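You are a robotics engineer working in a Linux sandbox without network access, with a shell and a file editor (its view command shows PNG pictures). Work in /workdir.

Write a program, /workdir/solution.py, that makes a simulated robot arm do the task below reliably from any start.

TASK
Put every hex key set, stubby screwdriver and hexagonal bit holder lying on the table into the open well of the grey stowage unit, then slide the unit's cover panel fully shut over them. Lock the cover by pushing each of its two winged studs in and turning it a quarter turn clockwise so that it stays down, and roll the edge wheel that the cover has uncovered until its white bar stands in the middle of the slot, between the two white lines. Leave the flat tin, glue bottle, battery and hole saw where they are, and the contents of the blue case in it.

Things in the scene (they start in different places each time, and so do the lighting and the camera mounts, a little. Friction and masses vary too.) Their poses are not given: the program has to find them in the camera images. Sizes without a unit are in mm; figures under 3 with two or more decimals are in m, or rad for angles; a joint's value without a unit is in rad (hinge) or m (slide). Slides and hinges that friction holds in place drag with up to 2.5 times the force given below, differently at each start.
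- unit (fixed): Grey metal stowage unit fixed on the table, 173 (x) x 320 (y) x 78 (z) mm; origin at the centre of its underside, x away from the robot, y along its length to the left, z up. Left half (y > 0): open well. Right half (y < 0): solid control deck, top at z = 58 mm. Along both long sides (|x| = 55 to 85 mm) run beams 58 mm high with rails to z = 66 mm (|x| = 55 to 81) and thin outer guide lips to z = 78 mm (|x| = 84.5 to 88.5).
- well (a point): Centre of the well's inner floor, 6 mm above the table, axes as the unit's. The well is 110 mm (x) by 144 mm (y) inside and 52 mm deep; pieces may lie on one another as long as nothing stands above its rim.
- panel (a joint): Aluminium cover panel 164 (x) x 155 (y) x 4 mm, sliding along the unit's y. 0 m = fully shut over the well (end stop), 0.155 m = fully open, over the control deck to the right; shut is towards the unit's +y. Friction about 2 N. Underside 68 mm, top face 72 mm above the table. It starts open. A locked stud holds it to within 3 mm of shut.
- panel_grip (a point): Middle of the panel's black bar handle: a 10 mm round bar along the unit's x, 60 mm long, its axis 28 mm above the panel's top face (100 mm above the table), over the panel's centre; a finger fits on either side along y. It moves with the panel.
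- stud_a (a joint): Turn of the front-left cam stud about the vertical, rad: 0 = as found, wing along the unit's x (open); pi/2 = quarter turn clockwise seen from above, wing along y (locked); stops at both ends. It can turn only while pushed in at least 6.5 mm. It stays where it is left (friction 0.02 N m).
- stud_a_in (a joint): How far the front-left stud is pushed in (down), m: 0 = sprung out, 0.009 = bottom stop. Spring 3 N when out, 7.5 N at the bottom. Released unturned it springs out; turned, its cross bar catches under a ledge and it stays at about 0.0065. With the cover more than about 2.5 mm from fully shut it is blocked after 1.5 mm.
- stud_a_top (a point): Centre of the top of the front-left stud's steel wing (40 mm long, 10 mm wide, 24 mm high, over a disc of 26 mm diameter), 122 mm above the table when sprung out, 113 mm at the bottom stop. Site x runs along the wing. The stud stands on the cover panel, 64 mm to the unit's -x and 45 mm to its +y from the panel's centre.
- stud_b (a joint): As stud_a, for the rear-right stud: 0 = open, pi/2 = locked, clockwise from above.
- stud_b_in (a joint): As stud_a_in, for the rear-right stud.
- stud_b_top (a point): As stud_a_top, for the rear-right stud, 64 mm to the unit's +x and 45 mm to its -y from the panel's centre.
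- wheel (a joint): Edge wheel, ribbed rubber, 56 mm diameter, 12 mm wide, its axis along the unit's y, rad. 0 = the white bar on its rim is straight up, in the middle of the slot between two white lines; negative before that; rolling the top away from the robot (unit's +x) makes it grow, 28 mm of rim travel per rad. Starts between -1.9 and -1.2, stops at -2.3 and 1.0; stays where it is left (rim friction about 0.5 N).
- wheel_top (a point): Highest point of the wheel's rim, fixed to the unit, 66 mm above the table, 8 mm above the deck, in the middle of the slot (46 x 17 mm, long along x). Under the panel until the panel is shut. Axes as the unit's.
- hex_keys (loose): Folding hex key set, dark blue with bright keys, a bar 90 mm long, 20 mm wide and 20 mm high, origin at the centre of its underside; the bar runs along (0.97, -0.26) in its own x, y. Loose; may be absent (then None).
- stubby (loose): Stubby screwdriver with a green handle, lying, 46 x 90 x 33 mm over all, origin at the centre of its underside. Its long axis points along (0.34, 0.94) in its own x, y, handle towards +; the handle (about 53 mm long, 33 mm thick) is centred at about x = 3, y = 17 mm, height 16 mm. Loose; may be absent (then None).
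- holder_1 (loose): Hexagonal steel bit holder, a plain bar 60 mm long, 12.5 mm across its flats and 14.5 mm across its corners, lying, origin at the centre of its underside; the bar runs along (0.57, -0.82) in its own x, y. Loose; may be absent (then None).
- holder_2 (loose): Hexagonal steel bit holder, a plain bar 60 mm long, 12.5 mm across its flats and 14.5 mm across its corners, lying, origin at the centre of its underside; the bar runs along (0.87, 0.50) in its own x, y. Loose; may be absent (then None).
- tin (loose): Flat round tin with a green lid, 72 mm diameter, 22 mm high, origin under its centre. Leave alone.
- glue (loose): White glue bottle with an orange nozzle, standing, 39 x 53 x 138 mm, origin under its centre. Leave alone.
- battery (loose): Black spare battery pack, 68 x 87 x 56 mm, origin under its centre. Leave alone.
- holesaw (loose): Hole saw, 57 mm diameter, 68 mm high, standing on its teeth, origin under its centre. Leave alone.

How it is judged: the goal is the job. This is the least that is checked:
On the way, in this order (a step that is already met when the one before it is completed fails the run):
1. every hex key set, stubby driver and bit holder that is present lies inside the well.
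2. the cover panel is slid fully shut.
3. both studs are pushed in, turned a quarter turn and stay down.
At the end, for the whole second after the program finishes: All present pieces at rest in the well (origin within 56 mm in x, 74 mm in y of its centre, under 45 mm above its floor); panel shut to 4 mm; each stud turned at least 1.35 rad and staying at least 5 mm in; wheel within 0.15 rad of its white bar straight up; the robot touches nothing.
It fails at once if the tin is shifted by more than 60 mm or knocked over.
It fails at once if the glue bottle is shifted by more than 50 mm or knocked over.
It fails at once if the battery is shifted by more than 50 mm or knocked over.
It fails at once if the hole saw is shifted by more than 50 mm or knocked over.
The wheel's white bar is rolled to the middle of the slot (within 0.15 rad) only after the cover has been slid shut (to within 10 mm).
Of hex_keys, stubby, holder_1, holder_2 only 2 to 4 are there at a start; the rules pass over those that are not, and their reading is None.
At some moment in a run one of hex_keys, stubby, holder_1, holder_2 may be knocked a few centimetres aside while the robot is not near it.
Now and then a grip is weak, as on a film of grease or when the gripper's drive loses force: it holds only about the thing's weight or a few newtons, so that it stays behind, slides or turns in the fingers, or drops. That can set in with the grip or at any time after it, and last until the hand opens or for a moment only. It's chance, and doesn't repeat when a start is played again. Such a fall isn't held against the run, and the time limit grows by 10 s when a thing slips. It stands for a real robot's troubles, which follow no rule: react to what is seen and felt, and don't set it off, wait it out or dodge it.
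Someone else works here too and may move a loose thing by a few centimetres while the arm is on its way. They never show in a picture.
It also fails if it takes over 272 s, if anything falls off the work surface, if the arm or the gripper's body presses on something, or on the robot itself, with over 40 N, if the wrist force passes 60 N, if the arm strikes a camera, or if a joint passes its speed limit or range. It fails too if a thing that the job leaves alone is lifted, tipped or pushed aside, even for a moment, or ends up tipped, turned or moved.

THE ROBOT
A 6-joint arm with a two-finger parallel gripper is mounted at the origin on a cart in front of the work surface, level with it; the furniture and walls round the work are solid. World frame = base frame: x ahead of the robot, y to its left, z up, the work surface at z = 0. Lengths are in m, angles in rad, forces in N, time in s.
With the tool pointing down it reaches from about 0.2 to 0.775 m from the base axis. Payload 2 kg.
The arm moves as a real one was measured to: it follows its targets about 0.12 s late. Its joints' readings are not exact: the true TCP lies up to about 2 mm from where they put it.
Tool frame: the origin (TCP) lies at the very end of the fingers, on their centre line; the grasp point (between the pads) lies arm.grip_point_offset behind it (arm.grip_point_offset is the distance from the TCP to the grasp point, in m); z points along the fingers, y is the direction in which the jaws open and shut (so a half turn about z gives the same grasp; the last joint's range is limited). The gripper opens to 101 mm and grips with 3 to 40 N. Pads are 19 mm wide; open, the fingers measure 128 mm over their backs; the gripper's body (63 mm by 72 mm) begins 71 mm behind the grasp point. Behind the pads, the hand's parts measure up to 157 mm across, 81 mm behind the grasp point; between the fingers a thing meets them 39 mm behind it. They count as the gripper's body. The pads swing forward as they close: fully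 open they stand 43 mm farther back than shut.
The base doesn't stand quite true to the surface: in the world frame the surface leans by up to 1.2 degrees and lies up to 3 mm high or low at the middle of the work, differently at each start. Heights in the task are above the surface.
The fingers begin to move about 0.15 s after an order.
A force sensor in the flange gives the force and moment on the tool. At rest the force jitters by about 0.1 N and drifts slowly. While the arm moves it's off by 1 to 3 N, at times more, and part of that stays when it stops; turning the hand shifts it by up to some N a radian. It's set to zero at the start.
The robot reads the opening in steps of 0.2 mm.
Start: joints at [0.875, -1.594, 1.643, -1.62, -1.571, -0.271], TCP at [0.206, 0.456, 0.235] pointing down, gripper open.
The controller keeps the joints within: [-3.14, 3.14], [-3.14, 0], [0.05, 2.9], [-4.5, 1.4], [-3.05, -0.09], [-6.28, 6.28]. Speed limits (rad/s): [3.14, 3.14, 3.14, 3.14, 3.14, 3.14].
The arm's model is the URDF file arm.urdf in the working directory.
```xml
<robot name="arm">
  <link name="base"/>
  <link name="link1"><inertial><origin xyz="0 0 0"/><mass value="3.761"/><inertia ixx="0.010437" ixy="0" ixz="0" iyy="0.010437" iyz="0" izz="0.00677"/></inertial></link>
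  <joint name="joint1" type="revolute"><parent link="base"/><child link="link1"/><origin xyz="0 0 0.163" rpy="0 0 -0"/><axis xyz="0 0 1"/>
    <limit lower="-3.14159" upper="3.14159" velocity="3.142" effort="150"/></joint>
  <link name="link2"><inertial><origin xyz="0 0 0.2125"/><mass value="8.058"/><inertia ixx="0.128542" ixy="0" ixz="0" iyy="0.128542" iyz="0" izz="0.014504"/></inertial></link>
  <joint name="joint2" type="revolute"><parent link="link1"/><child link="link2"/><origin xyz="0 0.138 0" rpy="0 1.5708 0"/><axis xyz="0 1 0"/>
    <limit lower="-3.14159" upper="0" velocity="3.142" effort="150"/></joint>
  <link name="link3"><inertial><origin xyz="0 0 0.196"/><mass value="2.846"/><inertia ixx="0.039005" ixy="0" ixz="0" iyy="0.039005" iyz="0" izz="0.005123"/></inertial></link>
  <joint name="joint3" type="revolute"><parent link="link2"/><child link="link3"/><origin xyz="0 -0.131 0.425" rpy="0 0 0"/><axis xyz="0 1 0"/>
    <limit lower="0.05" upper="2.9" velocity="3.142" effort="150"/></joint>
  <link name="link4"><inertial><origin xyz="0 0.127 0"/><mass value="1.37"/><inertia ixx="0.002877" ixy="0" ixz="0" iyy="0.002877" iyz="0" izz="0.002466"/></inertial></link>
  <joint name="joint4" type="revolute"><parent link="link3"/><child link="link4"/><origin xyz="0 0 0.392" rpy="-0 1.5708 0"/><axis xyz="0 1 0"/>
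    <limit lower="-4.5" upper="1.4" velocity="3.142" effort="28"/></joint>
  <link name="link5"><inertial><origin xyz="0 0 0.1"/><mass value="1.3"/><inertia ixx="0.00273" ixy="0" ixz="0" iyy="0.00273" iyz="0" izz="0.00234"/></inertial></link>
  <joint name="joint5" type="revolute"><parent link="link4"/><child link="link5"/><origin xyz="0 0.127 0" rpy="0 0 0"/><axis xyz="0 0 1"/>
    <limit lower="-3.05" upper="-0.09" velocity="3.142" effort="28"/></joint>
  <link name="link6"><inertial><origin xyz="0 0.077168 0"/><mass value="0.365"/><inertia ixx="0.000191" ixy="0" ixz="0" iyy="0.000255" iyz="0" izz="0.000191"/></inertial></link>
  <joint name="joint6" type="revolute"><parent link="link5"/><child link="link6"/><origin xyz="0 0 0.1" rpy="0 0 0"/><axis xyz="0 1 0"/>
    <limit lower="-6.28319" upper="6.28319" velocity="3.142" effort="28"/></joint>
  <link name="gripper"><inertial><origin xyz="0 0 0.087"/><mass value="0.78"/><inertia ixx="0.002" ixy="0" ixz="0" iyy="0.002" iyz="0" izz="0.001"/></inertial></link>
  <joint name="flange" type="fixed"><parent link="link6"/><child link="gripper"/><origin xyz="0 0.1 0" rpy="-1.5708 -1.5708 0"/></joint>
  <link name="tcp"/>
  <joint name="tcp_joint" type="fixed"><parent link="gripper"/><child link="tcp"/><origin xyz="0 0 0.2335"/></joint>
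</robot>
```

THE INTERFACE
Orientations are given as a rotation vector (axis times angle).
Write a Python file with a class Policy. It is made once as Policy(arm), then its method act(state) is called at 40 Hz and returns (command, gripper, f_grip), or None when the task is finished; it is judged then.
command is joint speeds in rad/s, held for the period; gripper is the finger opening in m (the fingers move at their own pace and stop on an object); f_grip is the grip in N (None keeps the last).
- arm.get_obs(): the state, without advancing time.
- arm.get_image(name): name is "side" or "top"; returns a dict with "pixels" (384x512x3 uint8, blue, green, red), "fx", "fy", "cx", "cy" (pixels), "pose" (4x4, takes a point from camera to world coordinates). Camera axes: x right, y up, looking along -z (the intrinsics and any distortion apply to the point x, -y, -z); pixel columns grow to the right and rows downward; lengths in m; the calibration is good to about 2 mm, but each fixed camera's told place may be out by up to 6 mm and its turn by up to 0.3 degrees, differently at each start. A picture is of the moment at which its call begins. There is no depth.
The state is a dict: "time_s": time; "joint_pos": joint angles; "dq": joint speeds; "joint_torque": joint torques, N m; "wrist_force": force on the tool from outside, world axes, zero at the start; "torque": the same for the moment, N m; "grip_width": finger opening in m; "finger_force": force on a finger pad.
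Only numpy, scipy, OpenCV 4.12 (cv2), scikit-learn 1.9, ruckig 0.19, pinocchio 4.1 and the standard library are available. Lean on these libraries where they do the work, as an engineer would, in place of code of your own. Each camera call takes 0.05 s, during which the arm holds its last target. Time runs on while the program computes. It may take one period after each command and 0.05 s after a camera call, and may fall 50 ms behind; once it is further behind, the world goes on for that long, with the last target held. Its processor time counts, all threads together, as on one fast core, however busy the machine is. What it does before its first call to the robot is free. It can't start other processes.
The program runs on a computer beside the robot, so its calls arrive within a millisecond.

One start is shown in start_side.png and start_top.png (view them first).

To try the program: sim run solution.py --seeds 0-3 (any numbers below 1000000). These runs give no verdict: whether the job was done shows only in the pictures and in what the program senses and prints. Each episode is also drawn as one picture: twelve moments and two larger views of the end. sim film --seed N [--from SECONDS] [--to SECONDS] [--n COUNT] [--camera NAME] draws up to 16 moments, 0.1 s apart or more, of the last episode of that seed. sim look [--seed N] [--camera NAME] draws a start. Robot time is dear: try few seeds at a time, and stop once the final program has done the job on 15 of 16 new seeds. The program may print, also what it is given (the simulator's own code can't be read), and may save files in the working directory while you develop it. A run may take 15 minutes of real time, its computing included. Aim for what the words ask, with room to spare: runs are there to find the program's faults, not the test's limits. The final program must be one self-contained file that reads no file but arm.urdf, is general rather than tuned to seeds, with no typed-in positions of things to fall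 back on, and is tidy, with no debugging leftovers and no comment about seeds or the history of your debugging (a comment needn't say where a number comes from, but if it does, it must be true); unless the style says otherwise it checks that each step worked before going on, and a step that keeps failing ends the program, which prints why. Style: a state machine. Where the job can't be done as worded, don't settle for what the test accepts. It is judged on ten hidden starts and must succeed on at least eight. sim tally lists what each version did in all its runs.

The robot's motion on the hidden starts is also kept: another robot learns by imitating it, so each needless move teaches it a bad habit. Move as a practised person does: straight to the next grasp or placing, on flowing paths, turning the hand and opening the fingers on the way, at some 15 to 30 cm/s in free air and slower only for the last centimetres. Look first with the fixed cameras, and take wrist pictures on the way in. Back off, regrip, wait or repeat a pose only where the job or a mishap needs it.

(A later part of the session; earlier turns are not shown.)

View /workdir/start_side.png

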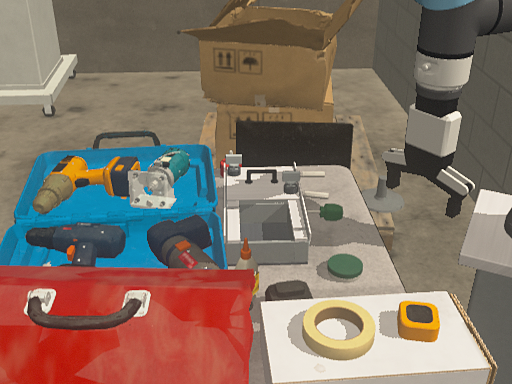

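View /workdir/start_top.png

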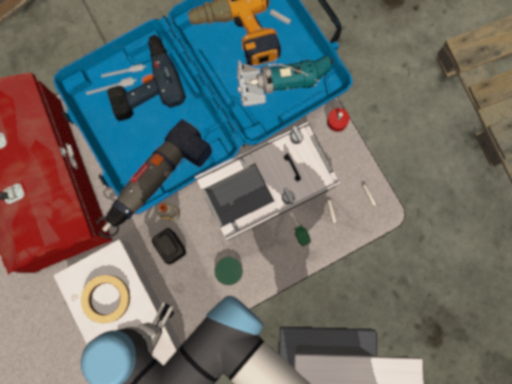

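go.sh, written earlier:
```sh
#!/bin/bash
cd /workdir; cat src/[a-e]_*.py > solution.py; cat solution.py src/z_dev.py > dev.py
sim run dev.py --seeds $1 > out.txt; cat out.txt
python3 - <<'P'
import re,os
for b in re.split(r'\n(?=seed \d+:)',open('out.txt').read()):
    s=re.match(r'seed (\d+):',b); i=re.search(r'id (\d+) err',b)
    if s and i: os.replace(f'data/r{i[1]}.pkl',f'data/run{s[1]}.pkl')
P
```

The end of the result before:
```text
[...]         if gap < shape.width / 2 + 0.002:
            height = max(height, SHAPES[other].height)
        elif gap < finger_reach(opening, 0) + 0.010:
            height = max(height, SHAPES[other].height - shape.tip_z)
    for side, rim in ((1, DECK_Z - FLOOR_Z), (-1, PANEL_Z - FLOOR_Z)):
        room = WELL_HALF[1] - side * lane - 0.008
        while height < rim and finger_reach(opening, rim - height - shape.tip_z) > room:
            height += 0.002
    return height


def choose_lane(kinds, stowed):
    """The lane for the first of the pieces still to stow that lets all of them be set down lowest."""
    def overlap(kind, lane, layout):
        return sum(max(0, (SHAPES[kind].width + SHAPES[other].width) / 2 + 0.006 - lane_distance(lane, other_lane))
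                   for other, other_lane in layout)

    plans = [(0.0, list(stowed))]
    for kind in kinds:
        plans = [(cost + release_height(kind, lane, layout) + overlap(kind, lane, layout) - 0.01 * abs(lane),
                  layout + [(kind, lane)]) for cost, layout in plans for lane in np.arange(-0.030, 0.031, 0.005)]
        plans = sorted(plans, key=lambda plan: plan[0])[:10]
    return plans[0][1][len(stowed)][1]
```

```bash
cd /workdir && cat src/[a-e]_*.py > solution.py && wc -l solution.py && cat go.sh inject.py && ./go.sh 24; sim tally
```

```bash
cd /workdir && cat src/e_policy.py
```

```text
1401 solution.py
#!/bin/bash
cd /workdir; cat src/[a-e]_*.py > solution.py; cat solution.py src/z_dev.py > dev.py
sim run dev.py --seeds $1 > out.txt; cat out.txt
python3 - <<'P'
import re,os
for b in re.split(r'\n(?=seed \d+:)',open('out.txt').read()):
    s=re.match(r'seed (\d+):',b); i=re.search(r'id (\d+) err',b)
    if s and i: os.replace(f'data/r{i[1]}.pkl',f'data/run{s[1]}.pkl')
P
STOP=False
def inject(s,r): return r
seed 24: ran (36.06 s, 0.26 s of it while the program computed)
  peaks (forces smoothed over 0.04 s; joint_speed as a share of its limit): {'wrist_N': 17.92, 'joint_speed': 0.56}; upsets: ['stubby knocked at 29.8 s']
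  printed:
    id 9515 err [ 2.2 -2.5] plane [ 3.5 22.6  9.8] wheel [ -0.5 -78.5] stowed [('hol', -25), ('stu', 20)]
    peaks {'grasp': 14, 'release': 11, 'reach_cover': 11, 'shut_cover': 14, 'turn_stud': 21, 'roll_wheel': 12} vis 4.3 [17.9  1.3] angles [-0.464, 0.01]
seed 24 drawn, picture: /workdir/pics/film_48_24.png
1 run
versions 1-3: 23 runs
version 4, dev.py: 1 runs, on seeds 0; peak wrist force 18 N, highest fall 1 mm, largest shift of a thing to be left alone 0 mm
version 5, dev.py: 2 runs, on seeds 1-2; peak wrist force 43 N, highest fall 9 mm, largest shift of a thing to be left alone 0 mm
version 6, dev.py: 4 runs, on seeds 3-6; peak wrist force 19 N, highest fall 13 mm, largest shift of a thing to be left alone 0 mm
version 7, dev.py: 2 runs, on seeds 8-9; peak wrist force 71 N, highest fall 645 mm, largest shift of a thing to be left alone 0 mm
version 8, dev.py: 1 runs, on seeds 8; peak wrist force 68 N, highest fall 82 mm, largest shift of a thing to be left alone 0 mm
version 9, dev.py: 1 runs, on seeds 8; peak wrist force 18 N, highest fall 67 mm, largest shift of a thing to be left alone 0 mm
version 10, dev.py: 1 runs, on seeds 8; peak wrist force 29 N, highest fall 79 mm, largest shift of a thing to be left alone 0 mm
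version 11, dev.py: 2 runs, on seeds 10-11; peak wrist force 19 N, highest fall 36 mm, largest shift of a thing to be left alone 4 mm
version 12, dev.py: 1 runs, on seeds 11; peak wrist force 19 N, highest fall 38 mm, largest shift of a thing to be left alone 1 mm
version 13, dev.py: 4 runs, on seeds 12-13,15,17; peak wrist force 46 N, highest fall 26 mm, largest shift of a thing to be left alone 0 mm
version 14, dev.py: 5 runs, on seeds 15,20-23; peak wrist force 22 N, highest fall 3 mm, largest shift of a thing to be left alone 0 mm
version 15, dev.py: 1 runs, on seeds 24; peak wrist force 18 N, highest fall 0 mm, largest shift of a thing to be left alone 0 mm
The program as it stands hasn't run.
```

```text
# ------------------------------------------------------------------------------------------------
# The job
# ------------------------------------------------------------------------------------------------

class Bump(Exception):
    """The hand met something on a move that should have been free."""


class Policy:
    """Each state is a generator that yields once per control period and returns the next state.

    locate
    approach -> grasp -> carry -> lower -> release     for each piece
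    reach_cover -> shut_cover
    reach_stud -> press_stud -> turn_stud              for each stud
    reach_wheel -> roll_wheel -> check_wheel           until the bar is in the middle

    Mishaps lead through find_dropped, change_lane, search, drag_clear, ease_cover or back_off.
    """

    HOVER_Z, OVER_RIM_Z, OVER_STUDS_Z = 0.055, 0.100, 0.142  # fingertip heights for travelling
    LEAVING = 40.0  # the force limit while the hand draws away from a contact
    BUMPED = "the hand bumped into something in state "
    GRIP, FULLY_OPEN = 12.0, 0.101

    def __init__(self, arm):
        cv2.setNumThreads(1)
        self.arm = arm
        self.kinematics = Kinematics()
        self.tries = Counter()
        self.machine = self.run()

        # The hand: what is sensed and what is ordered.
        self.state = self.pose = self.force = None
        self.bias = ForceBias(0.0)
        self.path = self.home = self.joint_target = None
        self.opening = self.FULLY_OPEN

        # The scene.
        self.unit = self.shifts = self.panel_y = self.surface = self.finder = self.first_view = None
        self.unit_error = np.zeros(2)  # where the hand finds the unit, less where the cameras did
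        self.things = []  # on the table
        self.stowed = []  # (kind, lane) of the pieces in the well; lane is None if one fell in
        self.studs = list(STUDS)  # still to lock
        self.wheel_xy = self.wheel_z = None

        # The step in hand.
        self.piece = self.hold = self.held_width = self.grasp_z = self.lane = None
        self.just_searched = False
        self.stroke = 0.033  # at first a little less than the wheel can need

    def act(self, state):
        self.sense(state)
        try:
            next(self.machine)
        except StopIteration:
            return None
        except Failure as failure:
            print(f"Giving up at {state['time_s']:.1f} s: {failure}")
            return None
        target = self.kinematics.solve(self.path.advance(), self.joint_target)
        speeds = np.clip((target - self.joint_target) / DT, -2.6, 2.6)
        self.joint_target = self.joint_target + speeds * DT
        return speeds, self.opening, self.GRIP

    def sense(self, state):
        self.state = state
        self.pose = self.kinematics.pose(np.array(state["joint_pos"]))
        self.force = self.kinematics.frame.rotation.T @ state["wrist_force"] - self.bias.at(self.pose[3])

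    @property
    def width(self):
        return self.state["grip_width"]

    def run(self):
        step = self.locate
        while step:
            try:
                step = yield from step()
            except Bump:
                step = yield from self.back_off(step)

    def retry(self, trouble, limit):
        """Note a step that went wrong, and give up once it has done so more than `limit` times."""
        self.tries[trouble] += 1
        if self.tries[trouble] > limit:
            raise Failure(f"{trouble} ({limit + 1} times)")
        print(f"{self.state['time_s']:.1f} s: {trouble}")

    # ---- moving and feeling --------------------------------------------------------------------

    def travel(self, until=lambda: False, limit=12.0):
        """Follow the path to its end, or until a condition holds."""
        while self.path.legs and not until():
            if np.linalg.norm(self.force) > limit:
                self.path.stop_at(self.pose)
                raise Bump
            if self.pose[2] > self.HOVER_Z and np.linalg.norm(self.force) < 5:
                self.bias.learn(self.pose[3], self.force + self.bias.at(self.pose[3]))
            yield

    def pause(self, seconds, until=lambda: False):
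        for _ in range(round(seconds / DT)):
            if until():
                return
            yield

    def fly(self, xy, z, yaw, cruise_z, opening):
        """Start a hop up, across and down with rounded corners; returns as the descent begins."""
        if self.path.goal[2] < cruise_z:
            self.path.go(z=cruise_z)
        yield from self.travel(lambda: self.path.pose[2] > cruise_z - 0.025, limit=self.LEAVING)
        self.path.go(xy, max(z, cruise_z), yaw)
        self.opening = opening
        yield from self.travel(lambda: self.path.way_left < 0.030)
        self.path.go(z=z, speed=0.2)

    def cruise_height(self, xy):
        """The height at which the empty hand can go straight from where it is to xy."""
        line = np.linspace(self.path.goal[:2], xy, 30)
        fittings = np.array([*STUDS, (-0.03, 0), (0.03, 0)]) + (0, self.panel_y)
        if np.linalg.norm(line[:, None] - fittings, axis=-1).min() < 0.058:
            return self.OVER_STUDS_Z
        return self.OVER_RIM_Z if distance_to_unit(line).min() < 0.025 else self.HOVER_Z + 0.015

    def feel_down(self, lowest, speed, force, abort=lambda: False):
        """Let the path finish, then creep down; says whether the force rose above height `lowest`."""
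        yield from self.travel(lambda: self.path.time_left <= 2 * DT or self.force[2] > force + 2 or abort())
        while self.force[2] < force:
            if self.path.pose[2] < lowest or abort():
                return False
            self.path.shift(z=-speed * DT)
            yield
        self.path.stop_at(np.r_[self.path.pose[:2], self.pose[2], self.path.pose[3]])
        return True

    def rub(self, xy):
        """Move the fingertips to xy under a light, steady load; returns the greatest height on the way."""
        self.path.shift(z=-0.0004)
        self.path.go(xy, speed=0.04)
        highest = -np.inf
        for _ in range(round(self.path.time_left / DT) + 3):
            self.path.shift(z=2.5e-4 * DT * (self.force[2] - 8))
            highest = max(highest, self.pose[2])
            yield
        return highest

    def close_jaws(self, expected):
        """Close until the fingers stop; says whether they did so on something of the expected width."""
        self.opening = 0.0
        widths = []
        for _ in range(round(1.5 / DT)):
            widths.append(self.width)
            if len(widths) > 9 and widths[-3] - widths[-1] < 0.0005:
                break
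            if self.force[2] > 12:  # the fingers swing forward as they close
                self.path.shift(z=0.0003)
            yield
        return abs(self.width - expected) < 0.003

    def open_jaws(self, opening):
        self.opening = opening
        yield from self.pause(0.8, until=lambda: self.width > opening - 0.005)

    # ---- looking -------------------------------------------------------------------------------

    def view(self, camera):
        """A new picture, in the unit's frame, with the arm masked out."""
        state = self.arm.get_obs()
        view = View(self.arm.get_image(camera), self.unit, self.shifts[camera])
        self.kinematics.hide_arm(view, np.array(state["joint_pos"]), state["grip_width"])
        return view

    def table_views(self, cameras):
        views, colours = {}, {}
        for camera in cameras:
            view = self.view(camera)
            view.confine(self.finder.area)
            hide_unit(view, self.panel_y)
            colours[camera] = table_colours(view)
            if colours[camera]:
                views[camera] = view
        return views, colours

    def survey(self, least_seen=0.75):
        """List all the things that the cameras together show on the table."""
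        views, colours = self.table_views(("top", "side"))
        self.things = []
        for kind in ("tin", "stubby", "hex keys", "holder", "holder") if views else ():
            thing, quality, seen = self.finder.match(kind, views, colours)
            if quality > 0.3 and seen > least_seen:
                self.things.append(thing)
                for view in views.values():
                    hide_thing(view, thing)
            yield

    def track(self):
        """Follow known things that have moved, with the side camera; returns those it has lost."""
        views, colours = self.table_views(("side",))
        lost = []
        for thing in sorted(self.things if views else (),
                            key=lambda t: (list(SHAPES).index(t.kind), t is not self.piece)):
            match, quality, seen = self.finder.match(thing.kind, views, colours, thing, 0.085)
            found = quality > 0.3 and seen > 0.15
            if not thing.surveyed:
                thing.surveyed = (replace(thing), match) if found else (replace(thing),)
            elif found and not all(differs(match, pose) for pose in thing.surveyed):
                thing.xy, thing.angle = thing.surveyed[0].xy, thing.surveyed[0].angle
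            elif found and seen > 0.3:
                thing.xy, thing.angle = match.xy, match.angle
            elif self.finder.shows(thing, views["side"]) > 0.45:
                lost.append(thing)
            hide_thing(views["side"], thing)
            yield
        return lost

    def take_stock(self):
        """Survey the table, and note how the side camera alone sees each thing where it lies."""
        yield from self.survey()
        for thing in self.things:
            if thing.kind in ("tin", "stubby"):
                self.finder.make_filters("side", thing.kind, thing.xy)
        yield from self.track()

    # ---- states: stowing the pieces ------------------------------------------------------------

    def pieces_left(self):
        return sorted((thing for thing in self.things if thing.kind != "tin"),
                      key=lambda t: (STOWING_ORDER.index(t.kind), np.linalg.norm(t.xy - self.pose[:2])))

    def next_piece(self):
        return self.approach if self.pieces_left() else self.reach_cover

    def others(self):
        return [thing for thing in self.things if thing is not self.piece]

    def plan_grasp(self):
        self.hold = choose_grasp(self.piece, self.others(), self.panel_y)

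    def dropped(self):
        return self.width < self.held_width - 0.006

    def locate(self):
        """Find the unit, the table and the things on it."""
        images = {camera: self.arm.get_image(camera) for camera in ("top", "side")}
        self.unit, self.panel_y, self.shifts = find_unit(images)
        rim = self.unit @ (0, 0, PANEL_Z, 1)
        yaw = np.arctan2(self.unit[1, 0], self.unit[0, 0])
        self.kinematics.frame = pin.SE3(transform((rim[0], rim[1], 0), (yaw, 0, 0)))
        self.surface = Surface(self.unit[2, 3], self.kinematics.frame.rotation.T @ self.unit[:3, 2])
        self.joint_target = np.array(self.state["joint_pos"])
        self.home = self.kinematics.pose(self.joint_target)
        self.path, self.bias = Path(self.home), ForceBias(self.home[3])

        views = {camera: View(image, self.unit, self.shifts[camera]) for camera, image in images.items()}
        self.first_view = views["top"]
        self.finder = Finder(views, find_table(views["top"]))
        yield from self.take_stock()
        if not self.pieces_left():
            raise Failure("no piece to stow is in sight")
        return self.approach

    def approach(self):
        """Go over the next piece, looking on the way in whether it is still there."""
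        self.piece = self.pieces_left()[0]
        self.plan_grasp()
        if self.hold.room < 0.002:
            return self.drag_clear
        xy = self.hold.xy
        hover_z = self.OVER_RIM_Z - 0.010 if distance_to_unit(xy) < 0.035 else self.HOVER_Z
        yield from self.fly(xy, hover_z, self.hold.yaw, self.cruise_height(xy), self.hold.opening)
        yield from self.travel(lambda: self.path.time_left < 0.3)
        if self.piece in (yield from self.track()) and not self.just_searched:
            self.retry("a piece is not where it was", 4)
            return self.search
        self.just_searched = False
        self.plan_grasp()
        if self.hold.room < 0.002:
            return self.drag_clear
        self.opening = self.hold.opening
        self.path.go(self.hold.xy, yaw=self.hold.yaw)
        yield from self.travel(lambda: self.path.way_left < 0.008 and self.path.time_left < 0.2)
        return self.grasp

    def grasp(self):
        """Descend round the piece, feeling for the table if its height is in doubt, and close."""
        shape, xy = SHAPES[self.piece.kind], self.hold.xy
        doubt, setback = self.surface.doubt(xy), finger_setback(self.opening)
        must_touch, speed = doubt > shape.tip_z, 0.018 if self.hold.tight else 0.15
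        if must_touch:
            table_z = self.surface.height(xy) - setback
            self.path.go(z=table_z + doubt, speed=speed)
            if not (yield from self.feel_down(table_z - doubt - 0.008, 0.010, 3.5)):
                raise Failure("the table is not where it should be")
            if self.pose[2] > table_z + doubt + 0.003:
                raise Bump
            self.surface.learn(xy, self.pose[2] + setback)
            self.path.shift(z=0.0005)
        self.path.go(z=self.surface.height(xy) + shape.tip_z - finger_setback(shape.width),
                     speed=0.15 if must_touch else speed)
        if must_touch:
            yield from self.pause(0.1)
        else:
            yield from self.travel(lambda: self.path.time_left < 0.1)
        if not (yield from self.close_jaws(shape.width)):
            self.retry("the fingers did not close on the piece", 4)
            yield from self.open_jaws(self.hold.opening)
            return self.search
        self.held_width, self.grasp_z = self.width, self.pose[2]
        return self.carry

    def carry(self):
        """Go low along the table until level with a free lane of the well, then up over the rail."""
        shape, start = SHAPES[self.piece.kind], self.path.goal
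        table_z = self.surface.height(start[:2])
        along_table, bumps = start[1] < WELL_Y - 0.055, self.tries[self.BUMPED + "carry"]
        table_z += 0.045 * min(bumps, 1)  # after a collision, keep higher
        self.path.go(z=table_z + (self.HOVER_Z if along_table else self.OVER_RIM_Z))
        yield
        waiting = [piece.kind for piece in self.pieces_left() if piece is not self.piece]
        self.lane = choose_lane([self.piece.kind] + waiting, self.stowed)
        place = np.array([-self.hold.middle, WELL_Y + self.lane])

        def reached(condition):
            yield from self.travel(lambda: self.dropped() or condition())
            return not self.dropped()

        if along_table and (yield from reached(lambda: self.path.pose[2] > table_z + 0.025)):
            clear_x = place[0] - UNIT_HALF[0] - (shape.back + shape.front) / 2 - 0.020
            self.path.go((min(start[0], clear_x), start[1]))
            if (yield from reached(lambda: self.path.way_left < 0.020)):
                self.path.go((min(start[0], clear_x), place[1]), yaw=0.0)
            if (yield from reached(lambda: self.path.way_left < 0.12)):
                self.path.go(z=table_z + self.OVER_RIM_Z)
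        if (yield from reached(lambda: self.path.pose[2] > table_z + 0.080 and self.path.way_left < 0.06)):
            self.path.go(place, yaw=0.0)
        return self.lower if (yield from reached(lambda: self.path.way_left < 0.020)) else self.find_dropped

    def lower(self):
        """Go down briskly while the fingers are above all that is in the well, then by feel."""
        shape, xy = SHAPES[self.piece.kind], self.path.goal[:2]
        doubt = self.surface.doubt(xy)
        floor_z = self.grasp_z - self.surface.height(self.hold.xy) + self.surface.height(xy) + FLOOR_Z
        tallest = max((SHAPES[kind].height for kind, _ in self.stowed), default=0.0)
        has_slid = abs(self.width - self.held_width) > 0.0015  # then it hangs lower
        clear = max(tallest - shape.tip_z, 0.0) + 0.7 * doubt + 0.001 + has_slid * shape.height
        lowest = release_height(self.piece.kind, self.lane, []) + 0.012 * self.tries[self.BUMPED + "lower"]
        self.path.go(z=floor_z + max(lowest, clear), speed=0.14)
        touched = yield from self.feel_down(floor_z + (lowest or -doubt - 0.002), 0.013, 4.0, abort=self.dropped)
        if self.dropped():
            self.path.stop_at(self.pose)
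            return self.find_dropped
        rest = self.pose[2] - floor_z
        if touched and not self.stowed and not has_slid and abs(rest) < doubt:
            self.surface.learn(xy, self.surface.height(xy) + rest)
        if not touched or rest + shape.height < WELL_DEPTH - 0.002:
            return self.release
        self.retry("a piece met something before it was below the rim", 4)
        if self.stowed and rest < 0.030 and not self.tries["lane changes"]:
            return self.change_lane
        yield from self.open_jaws(release_opening(self.piece.kind))
        return self.search

    def release(self):
        self.things.remove(self.piece)
        self.stowed.append((self.piece.kind, self.lane))
        self.held_width = None
        self.opening = release_opening(self.piece.kind)
        yield from self.pause(0.1)
        yield from self.track()
        yield from self.open_jaws(self.opening)
        return self.next_piece()

    # ---- states: mishaps -----------------------------------------------------------------------

    def find_dropped(self):
        """Look for a piece that left the fingers, first below the place where it did."""
        self.retry("a piece slipped from the fingers", 8)
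        self.piece.xy, self.piece.angle = self.pose[:2], self.piece.angle + self.pose[3] - self.hold.yaw
        if distance_to_unit(self.piece.xy) < 0 and self.pose[2] < DECK_Z - 0.015:  # it was below the rim
            return self.release
        if distance_to_unit(self.piece.xy) < 0.02:
            return self.search
        self.opening = self.hold.opening
        yield from self.travel()
        yield from self.pause(0.15)
        return self.search if self.piece in (yield from self.track()) else self.approach

    def change_lane(self):
        """The tallest stowed piece must have shifted into this lane: take another."""
        self.tries["lane changes"] += 1
        self.stowed.sort(key=lambda entry: SHAPES[entry[0]].height)
        self.stowed[-1] = self.stowed[-1][0], self.lane
        self.path.go(z=self.pose[2] + 0.025)
        yield from self.travel(lambda: self.path.time_left < 0.15, limit=self.LEAVING)
        self.lane = choose_lane([self.piece.kind], self.stowed)
        self.path.go((self.path.goal[0], WELL_Y + self.lane))
        yield from self.travel(lambda: self.path.time_left < 0.15)
        return self.lower

    def search(self):
        """Draw the arm back to where it stood for the first picture and take stock again."""
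        def count():
            return sum(thing.kind == self.piece.kind for thing in self.things)

        expected = count()
        yield from self.fly(self.home[:2], self.home[2], self.home[3], self.OVER_STUDS_Z, self.FULLY_OPEN)
        yield from self.travel()
        yield from self.pause(0.15)
        yield from self.take_stock()
        if self.held_width and count() < expected:  # the piece that was in the hand is not on the table
            holders = [kind for kind, _ in self.stowed + [(self.piece.kind, None)]].count("holder")
            if well_holds(self.view("top"), self.first_view, self.piece.kind, holders):
                self.stowed.append((self.piece.kind, None))
            else:
                yield from self.survey(least_seen=0.45)  # it may show in the side camera only
                if count() < expected:
                    raise Failure(f"a dropped piece ({self.piece.kind}) is neither on the table nor in the well")
        self.held_width, self.just_searched = None, True
        return self.next_piece()

    def drag_clear(self):
        """Draw a piece that the fingers cannot get round away from the unit's wall."""
        self.retry("there is no room for the fingers beside a piece", 2)
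        xy = choose_drag(self.piece, self.others(), self.panel_y)
        if xy is None:
            raise Failure(f"a piece ({self.piece.kind}) lies where the hand cannot get at it")
        yield from self.fly(xy, self.OVER_RIM_Z, 0.0, max(self.cruise_height(xy), self.OVER_RIM_Z), 0.0)
        top_z = self.surface.height(xy) + SHAPES[self.piece.kind].height
        yield from self.travel()
        self.path.go(z=top_z + 0.006, speed=0.025)
        if (yield from self.feel_down(top_z - 0.008, 0.010, 3.5)):
            yield from self.rub(xy + DRAG)
        return self.search

    def ease_cover(self):
        """Draw the blocked cover back a little, so that what is in its way can settle."""
        self.retry("the cover is blocked", 2)
        yield from self.pause(0.3)
        self.panel_y = max(self.pose[1] - 0.025, WELL_Y - PANEL_TRAVEL + 0.012)
        self.path.go((self.path.goal[0], self.panel_y), speed=0.06)
        yield from self.travel(limit=self.LEAVING)
        yield from self.pause(0.3)
        return self.shut_cover

    def back_off(self, interrupted):
        """Rise clear after a collision; returns the state to go on from."""
        self.retry(self.BUMPED + interrupted.__name__, 2)
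        self.path.go(z=self.pose[2] + 0.03, speed=0.1)
        yield from self.travel(limit=np.inf)
        return {self.approach: self.search, self.grasp: self.search, self.drag_clear: self.search,
                self.lower: self.carry, self.change_lane: self.carry, self.ease_cover: self.reach_cover,
                self.press_stud: self.reach_stud, self.turn_stud: self.reach_stud,
                self.roll_wheel: self.reach_wheel}.get(interrupted, interrupted)

    # ---- states: the cover ---------------------------------------------------------------------

    def reach_cover(self):
        """Take hold of the cover's handle, with a last look at the table."""
        lead = 0.004 if self.panel_y < 0 else 0.0  # so that closing cannot force it against its open stop
        xy = self.unit_error + (0.0, self.panel_y + lead)
        z = self.surface.height(xy) + HANDLE_Z - 0.014
        if np.linalg.norm(self.pose[:3] - (*xy, z)) > 0.03:
            yield from self.fly(xy, z, 0.0, self.OVER_STUDS_Z - 0.012, 0.046)
        yield from self.travel(lambda: self.path.time_left < 0.1)
        self.opening = 0.0
        yield
        yield from self.survey()
        if self.pieces_left():
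            self.retry("a piece still lies on the table", 3)
            yield from self.open_jaws(0.046)
            yield from self.track()
            return self.approach
        if not (yield from self.close_jaws(0.010)):
            self.retry("the fingers did not close on the handle", 2)
            yield from self.open_jaws(0.046)
            return self.reach_cover
        return self.shut_cover

    def shut_cover(self):
        """Slide the cover to its end stop, giving way to its guides."""
        lean = self.surface.height((0, WELL_Y)) - self.surface.height((0, self.panel_y))
        self.path.go((self.path.goal[0], max(WELL_Y - 0.013, self.panel_y)), self.path.goal[2] + lean,
                     speed=0.04 if self.tries["the cover is blocked"] else 0.15)
        while -self.force[1] < (14 if self.path.legs else 10):
            if self.width > 0.015:
                return (yield from self.regrip_cover())
            if self.pose[1] > WELL_Y + 0.02:
                raise Failure("the cover does not reach its stop")
            creep = 0.02 if self.path.time_left < 0.15 else 0.0
            self.path.shift(*(DT * np.array([2e-4 * self.force[0], creep, 2e-4 * self.force[2]])))
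            yield
        stop_y = self.pose[1] - (self.width - 0.008) / 2
        self.path.stop_at(np.r_[self.path.pose[0], self.pose[1] + 0.0003, self.path.pose[2:]])
        if stop_y < WELL_Y - 0.013:
            return self.ease_cover
        self.panel_y, self.unit_error[1] = WELL_Y, stop_y - WELL_Y
        yield from self.open_jaws(0.024)
        return self.reach_stud

    def regrip_cover(self):
        """The handle has prised the fingers apart: centre them on it again."""
        self.retry("the grip on the handle gave way", 4)
        self.path.stop_at(self.pose)
        yield from self.pause(0.25)
        self.panel_y = self.pose[1] - max(self.width - 0.010, 0.0) / 2
        yield from self.open_jaws(max(self.width, 0.024) + 0.008)
        self.path.go((self.path.goal[0], self.panel_y))
        return self.reach_cover

    # ---- states: the studs ---------------------------------------------------------------------

    def stud_xy(self):
        return self.studs[0] + (0, WELL_Y) + self.unit_error

    def reach_stud(self):
        """Come down over the next stud with its wing between the fingers."""
        xy = self.stud_xy()
        yield from self.fly(xy, self.surface.height(xy) + STUD_DISC_Z + 0.002, 0.0, self.OVER_STUDS_Z, 0.027)
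        yield from self.travel(lambda: self.path.pose[2] < STUD_TOP_Z - 0.004)
        self.opening = 0.017
        yield from self.travel(lambda: self.path.time_left < 0.1)
        if self.wheel_xy is None:
            self.wheel_xy = find_wheel(self.view("top"))
        return self.press_stud

    def press_stud(self):
        """Push the stud's disc down to its bottom stop with the fingertips."""
        xy = self.stud_xy()
        bottom_z = self.surface.height(xy) + STUD_DISC_Z - STUD_TRAVEL
        if not (yield from self.feel_down(bottom_z - 0.010, 0.016, 11.5)):
            raise Failure("there is no stud under the fingers")
        tips_z = self.pose[2] + finger_setback(self.width)
        if tips_z > bottom_z + max(self.surface.doubt(xy), 0.005) and not self.tries["a stud does not go in"]:
            self.retry("a stud does not go in", 1)
            return self.reach_cover
        self.surface.learn(xy, tips_z - STUD_DISC_Z + STUD_TRAVEL)
        return self.turn_stud

    def turn_stud(self):
        """Grip the wing and turn it to its stop, letting the stud's axis lead the hand."""
        if not (yield from self.close_jaws(0.010)):
            return (yield from self.regrip_stud())
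        start, firm_width = self.pose, min(self.width, 0.010)
        self.path.go(yaw=-np.pi / 2 - 0.03, speed=0.2)
        for _ in range(round((self.path.time_left + 0.15) / DT)):
            self.path.shift(*(6e-4 * DT * self.force[:2]))
            yield
            if self.width > firm_width + 0.002:
                return (yield from self.regrip_stud())
        if abs(start[3]) < 0.1:  # the jaws centre the hand across the wing: in y before, in x after
            self.unit_error += (self.pose[0], start[1]) - self.stud_xy()

        yield from self.open_jaws(0.021)
        bottom_z = self.pose[2]
        self.path.go(z=self.OVER_STUDS_Z)
        yield from self.travel(lambda: self.pose[2] > bottom_z + 0.0045, limit=self.LEAVING)
        if self.state["finger_force"] > 0.8:
            self.retry("a stud follows the fingers up", 2)
            self.path.stop_at(self.pose)
            self.opening = 0.017
            return self.press_stud
        self.studs.pop(0)
        return self.reach_stud if self.studs else self.reach_wheel

    def regrip_stud(self):
        """The wing has prised the fingers apart: turn back to it and press again."""
        self.retry("a stud's wing did not follow the hand", 4)
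        self.path.stop_at(np.r_[self.path.pose[:3], self.pose[3]])
        yield from self.pause(0.2)
        lag = np.clip((self.width - 0.0095) / 0.017, 0.0, 0.8)
        yield from self.open_jaws(max(self.width, 0.016) + 0.006)
        self.path.go(yaw=min(self.pose[3] + lag, 0.0))
        yield from self.travel(limit=self.LEAVING)
        self.opening = 0.017
        yield from self.pause(0.3)
        return self.press_stud

    # ---- states: the wheel ---------------------------------------------------------------------

    def stroke_end(self, sign):
        return self.wheel_xy + self.unit_error + (sign * self.stroke / 2, 0)

    def reach_wheel(self):
        if self.wheel_xy is None:
            raise Failure("the wheel is not in sight on the deck")
        xy = self.stroke_end(-1)
        self.wheel_z = self.surface.height(xy) + WHEEL_TOP_Z
        z = self.wheel_z + min(self.surface.doubt(xy), 0.003)
        yield from self.fly(xy, z, -np.pi / 2, self.OVER_STUDS_Z - 0.005, 0.0)
        return self.roll_wheel

    def roll_wheel(self):
        """Draw the flat of the closed fingertips over the wheel's rim."""
        if not (yield from self.feel_down(self.wheel_z - 0.006, 0.012, 3.5)):
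            raise Failure("there is no wheel under the fingers")
        self.wheel_z = yield from self.rub(self.stroke_end(1))
        return self.check_wheel

    def check_wheel(self):
        """Lift the fingers to see the white bar, and set up another stroke if it needs one."""
        self.path.go(z=self.wheel_z + 0.018)
        yield from self.travel(limit=self.LEAVING)
        angle = read_wheel(self.view("side"), self.wheel_xy)
        if angle is not None and abs(angle) < 0.06:
            self.path.go(z=self.wheel_z + 0.035)
            yield from self.travel()
            yield from self.pause(0.1)
            return None
        self.tries["wheel strokes"] += 1
        if self.tries["wheel strokes"] > 6:
            raise Failure("the wheel's white bar does not come to the middle")
        self.stroke = 0.020 if angle is None else -angle * WHEEL_RADIUS
        self.path.go(self.stroke_end(-1))
        yield from self.travel(lambda: self.path.way_left < 0.015)
        self.path.go(z=self.wheel_z + 0.001)
        return self.roll_wheel
```

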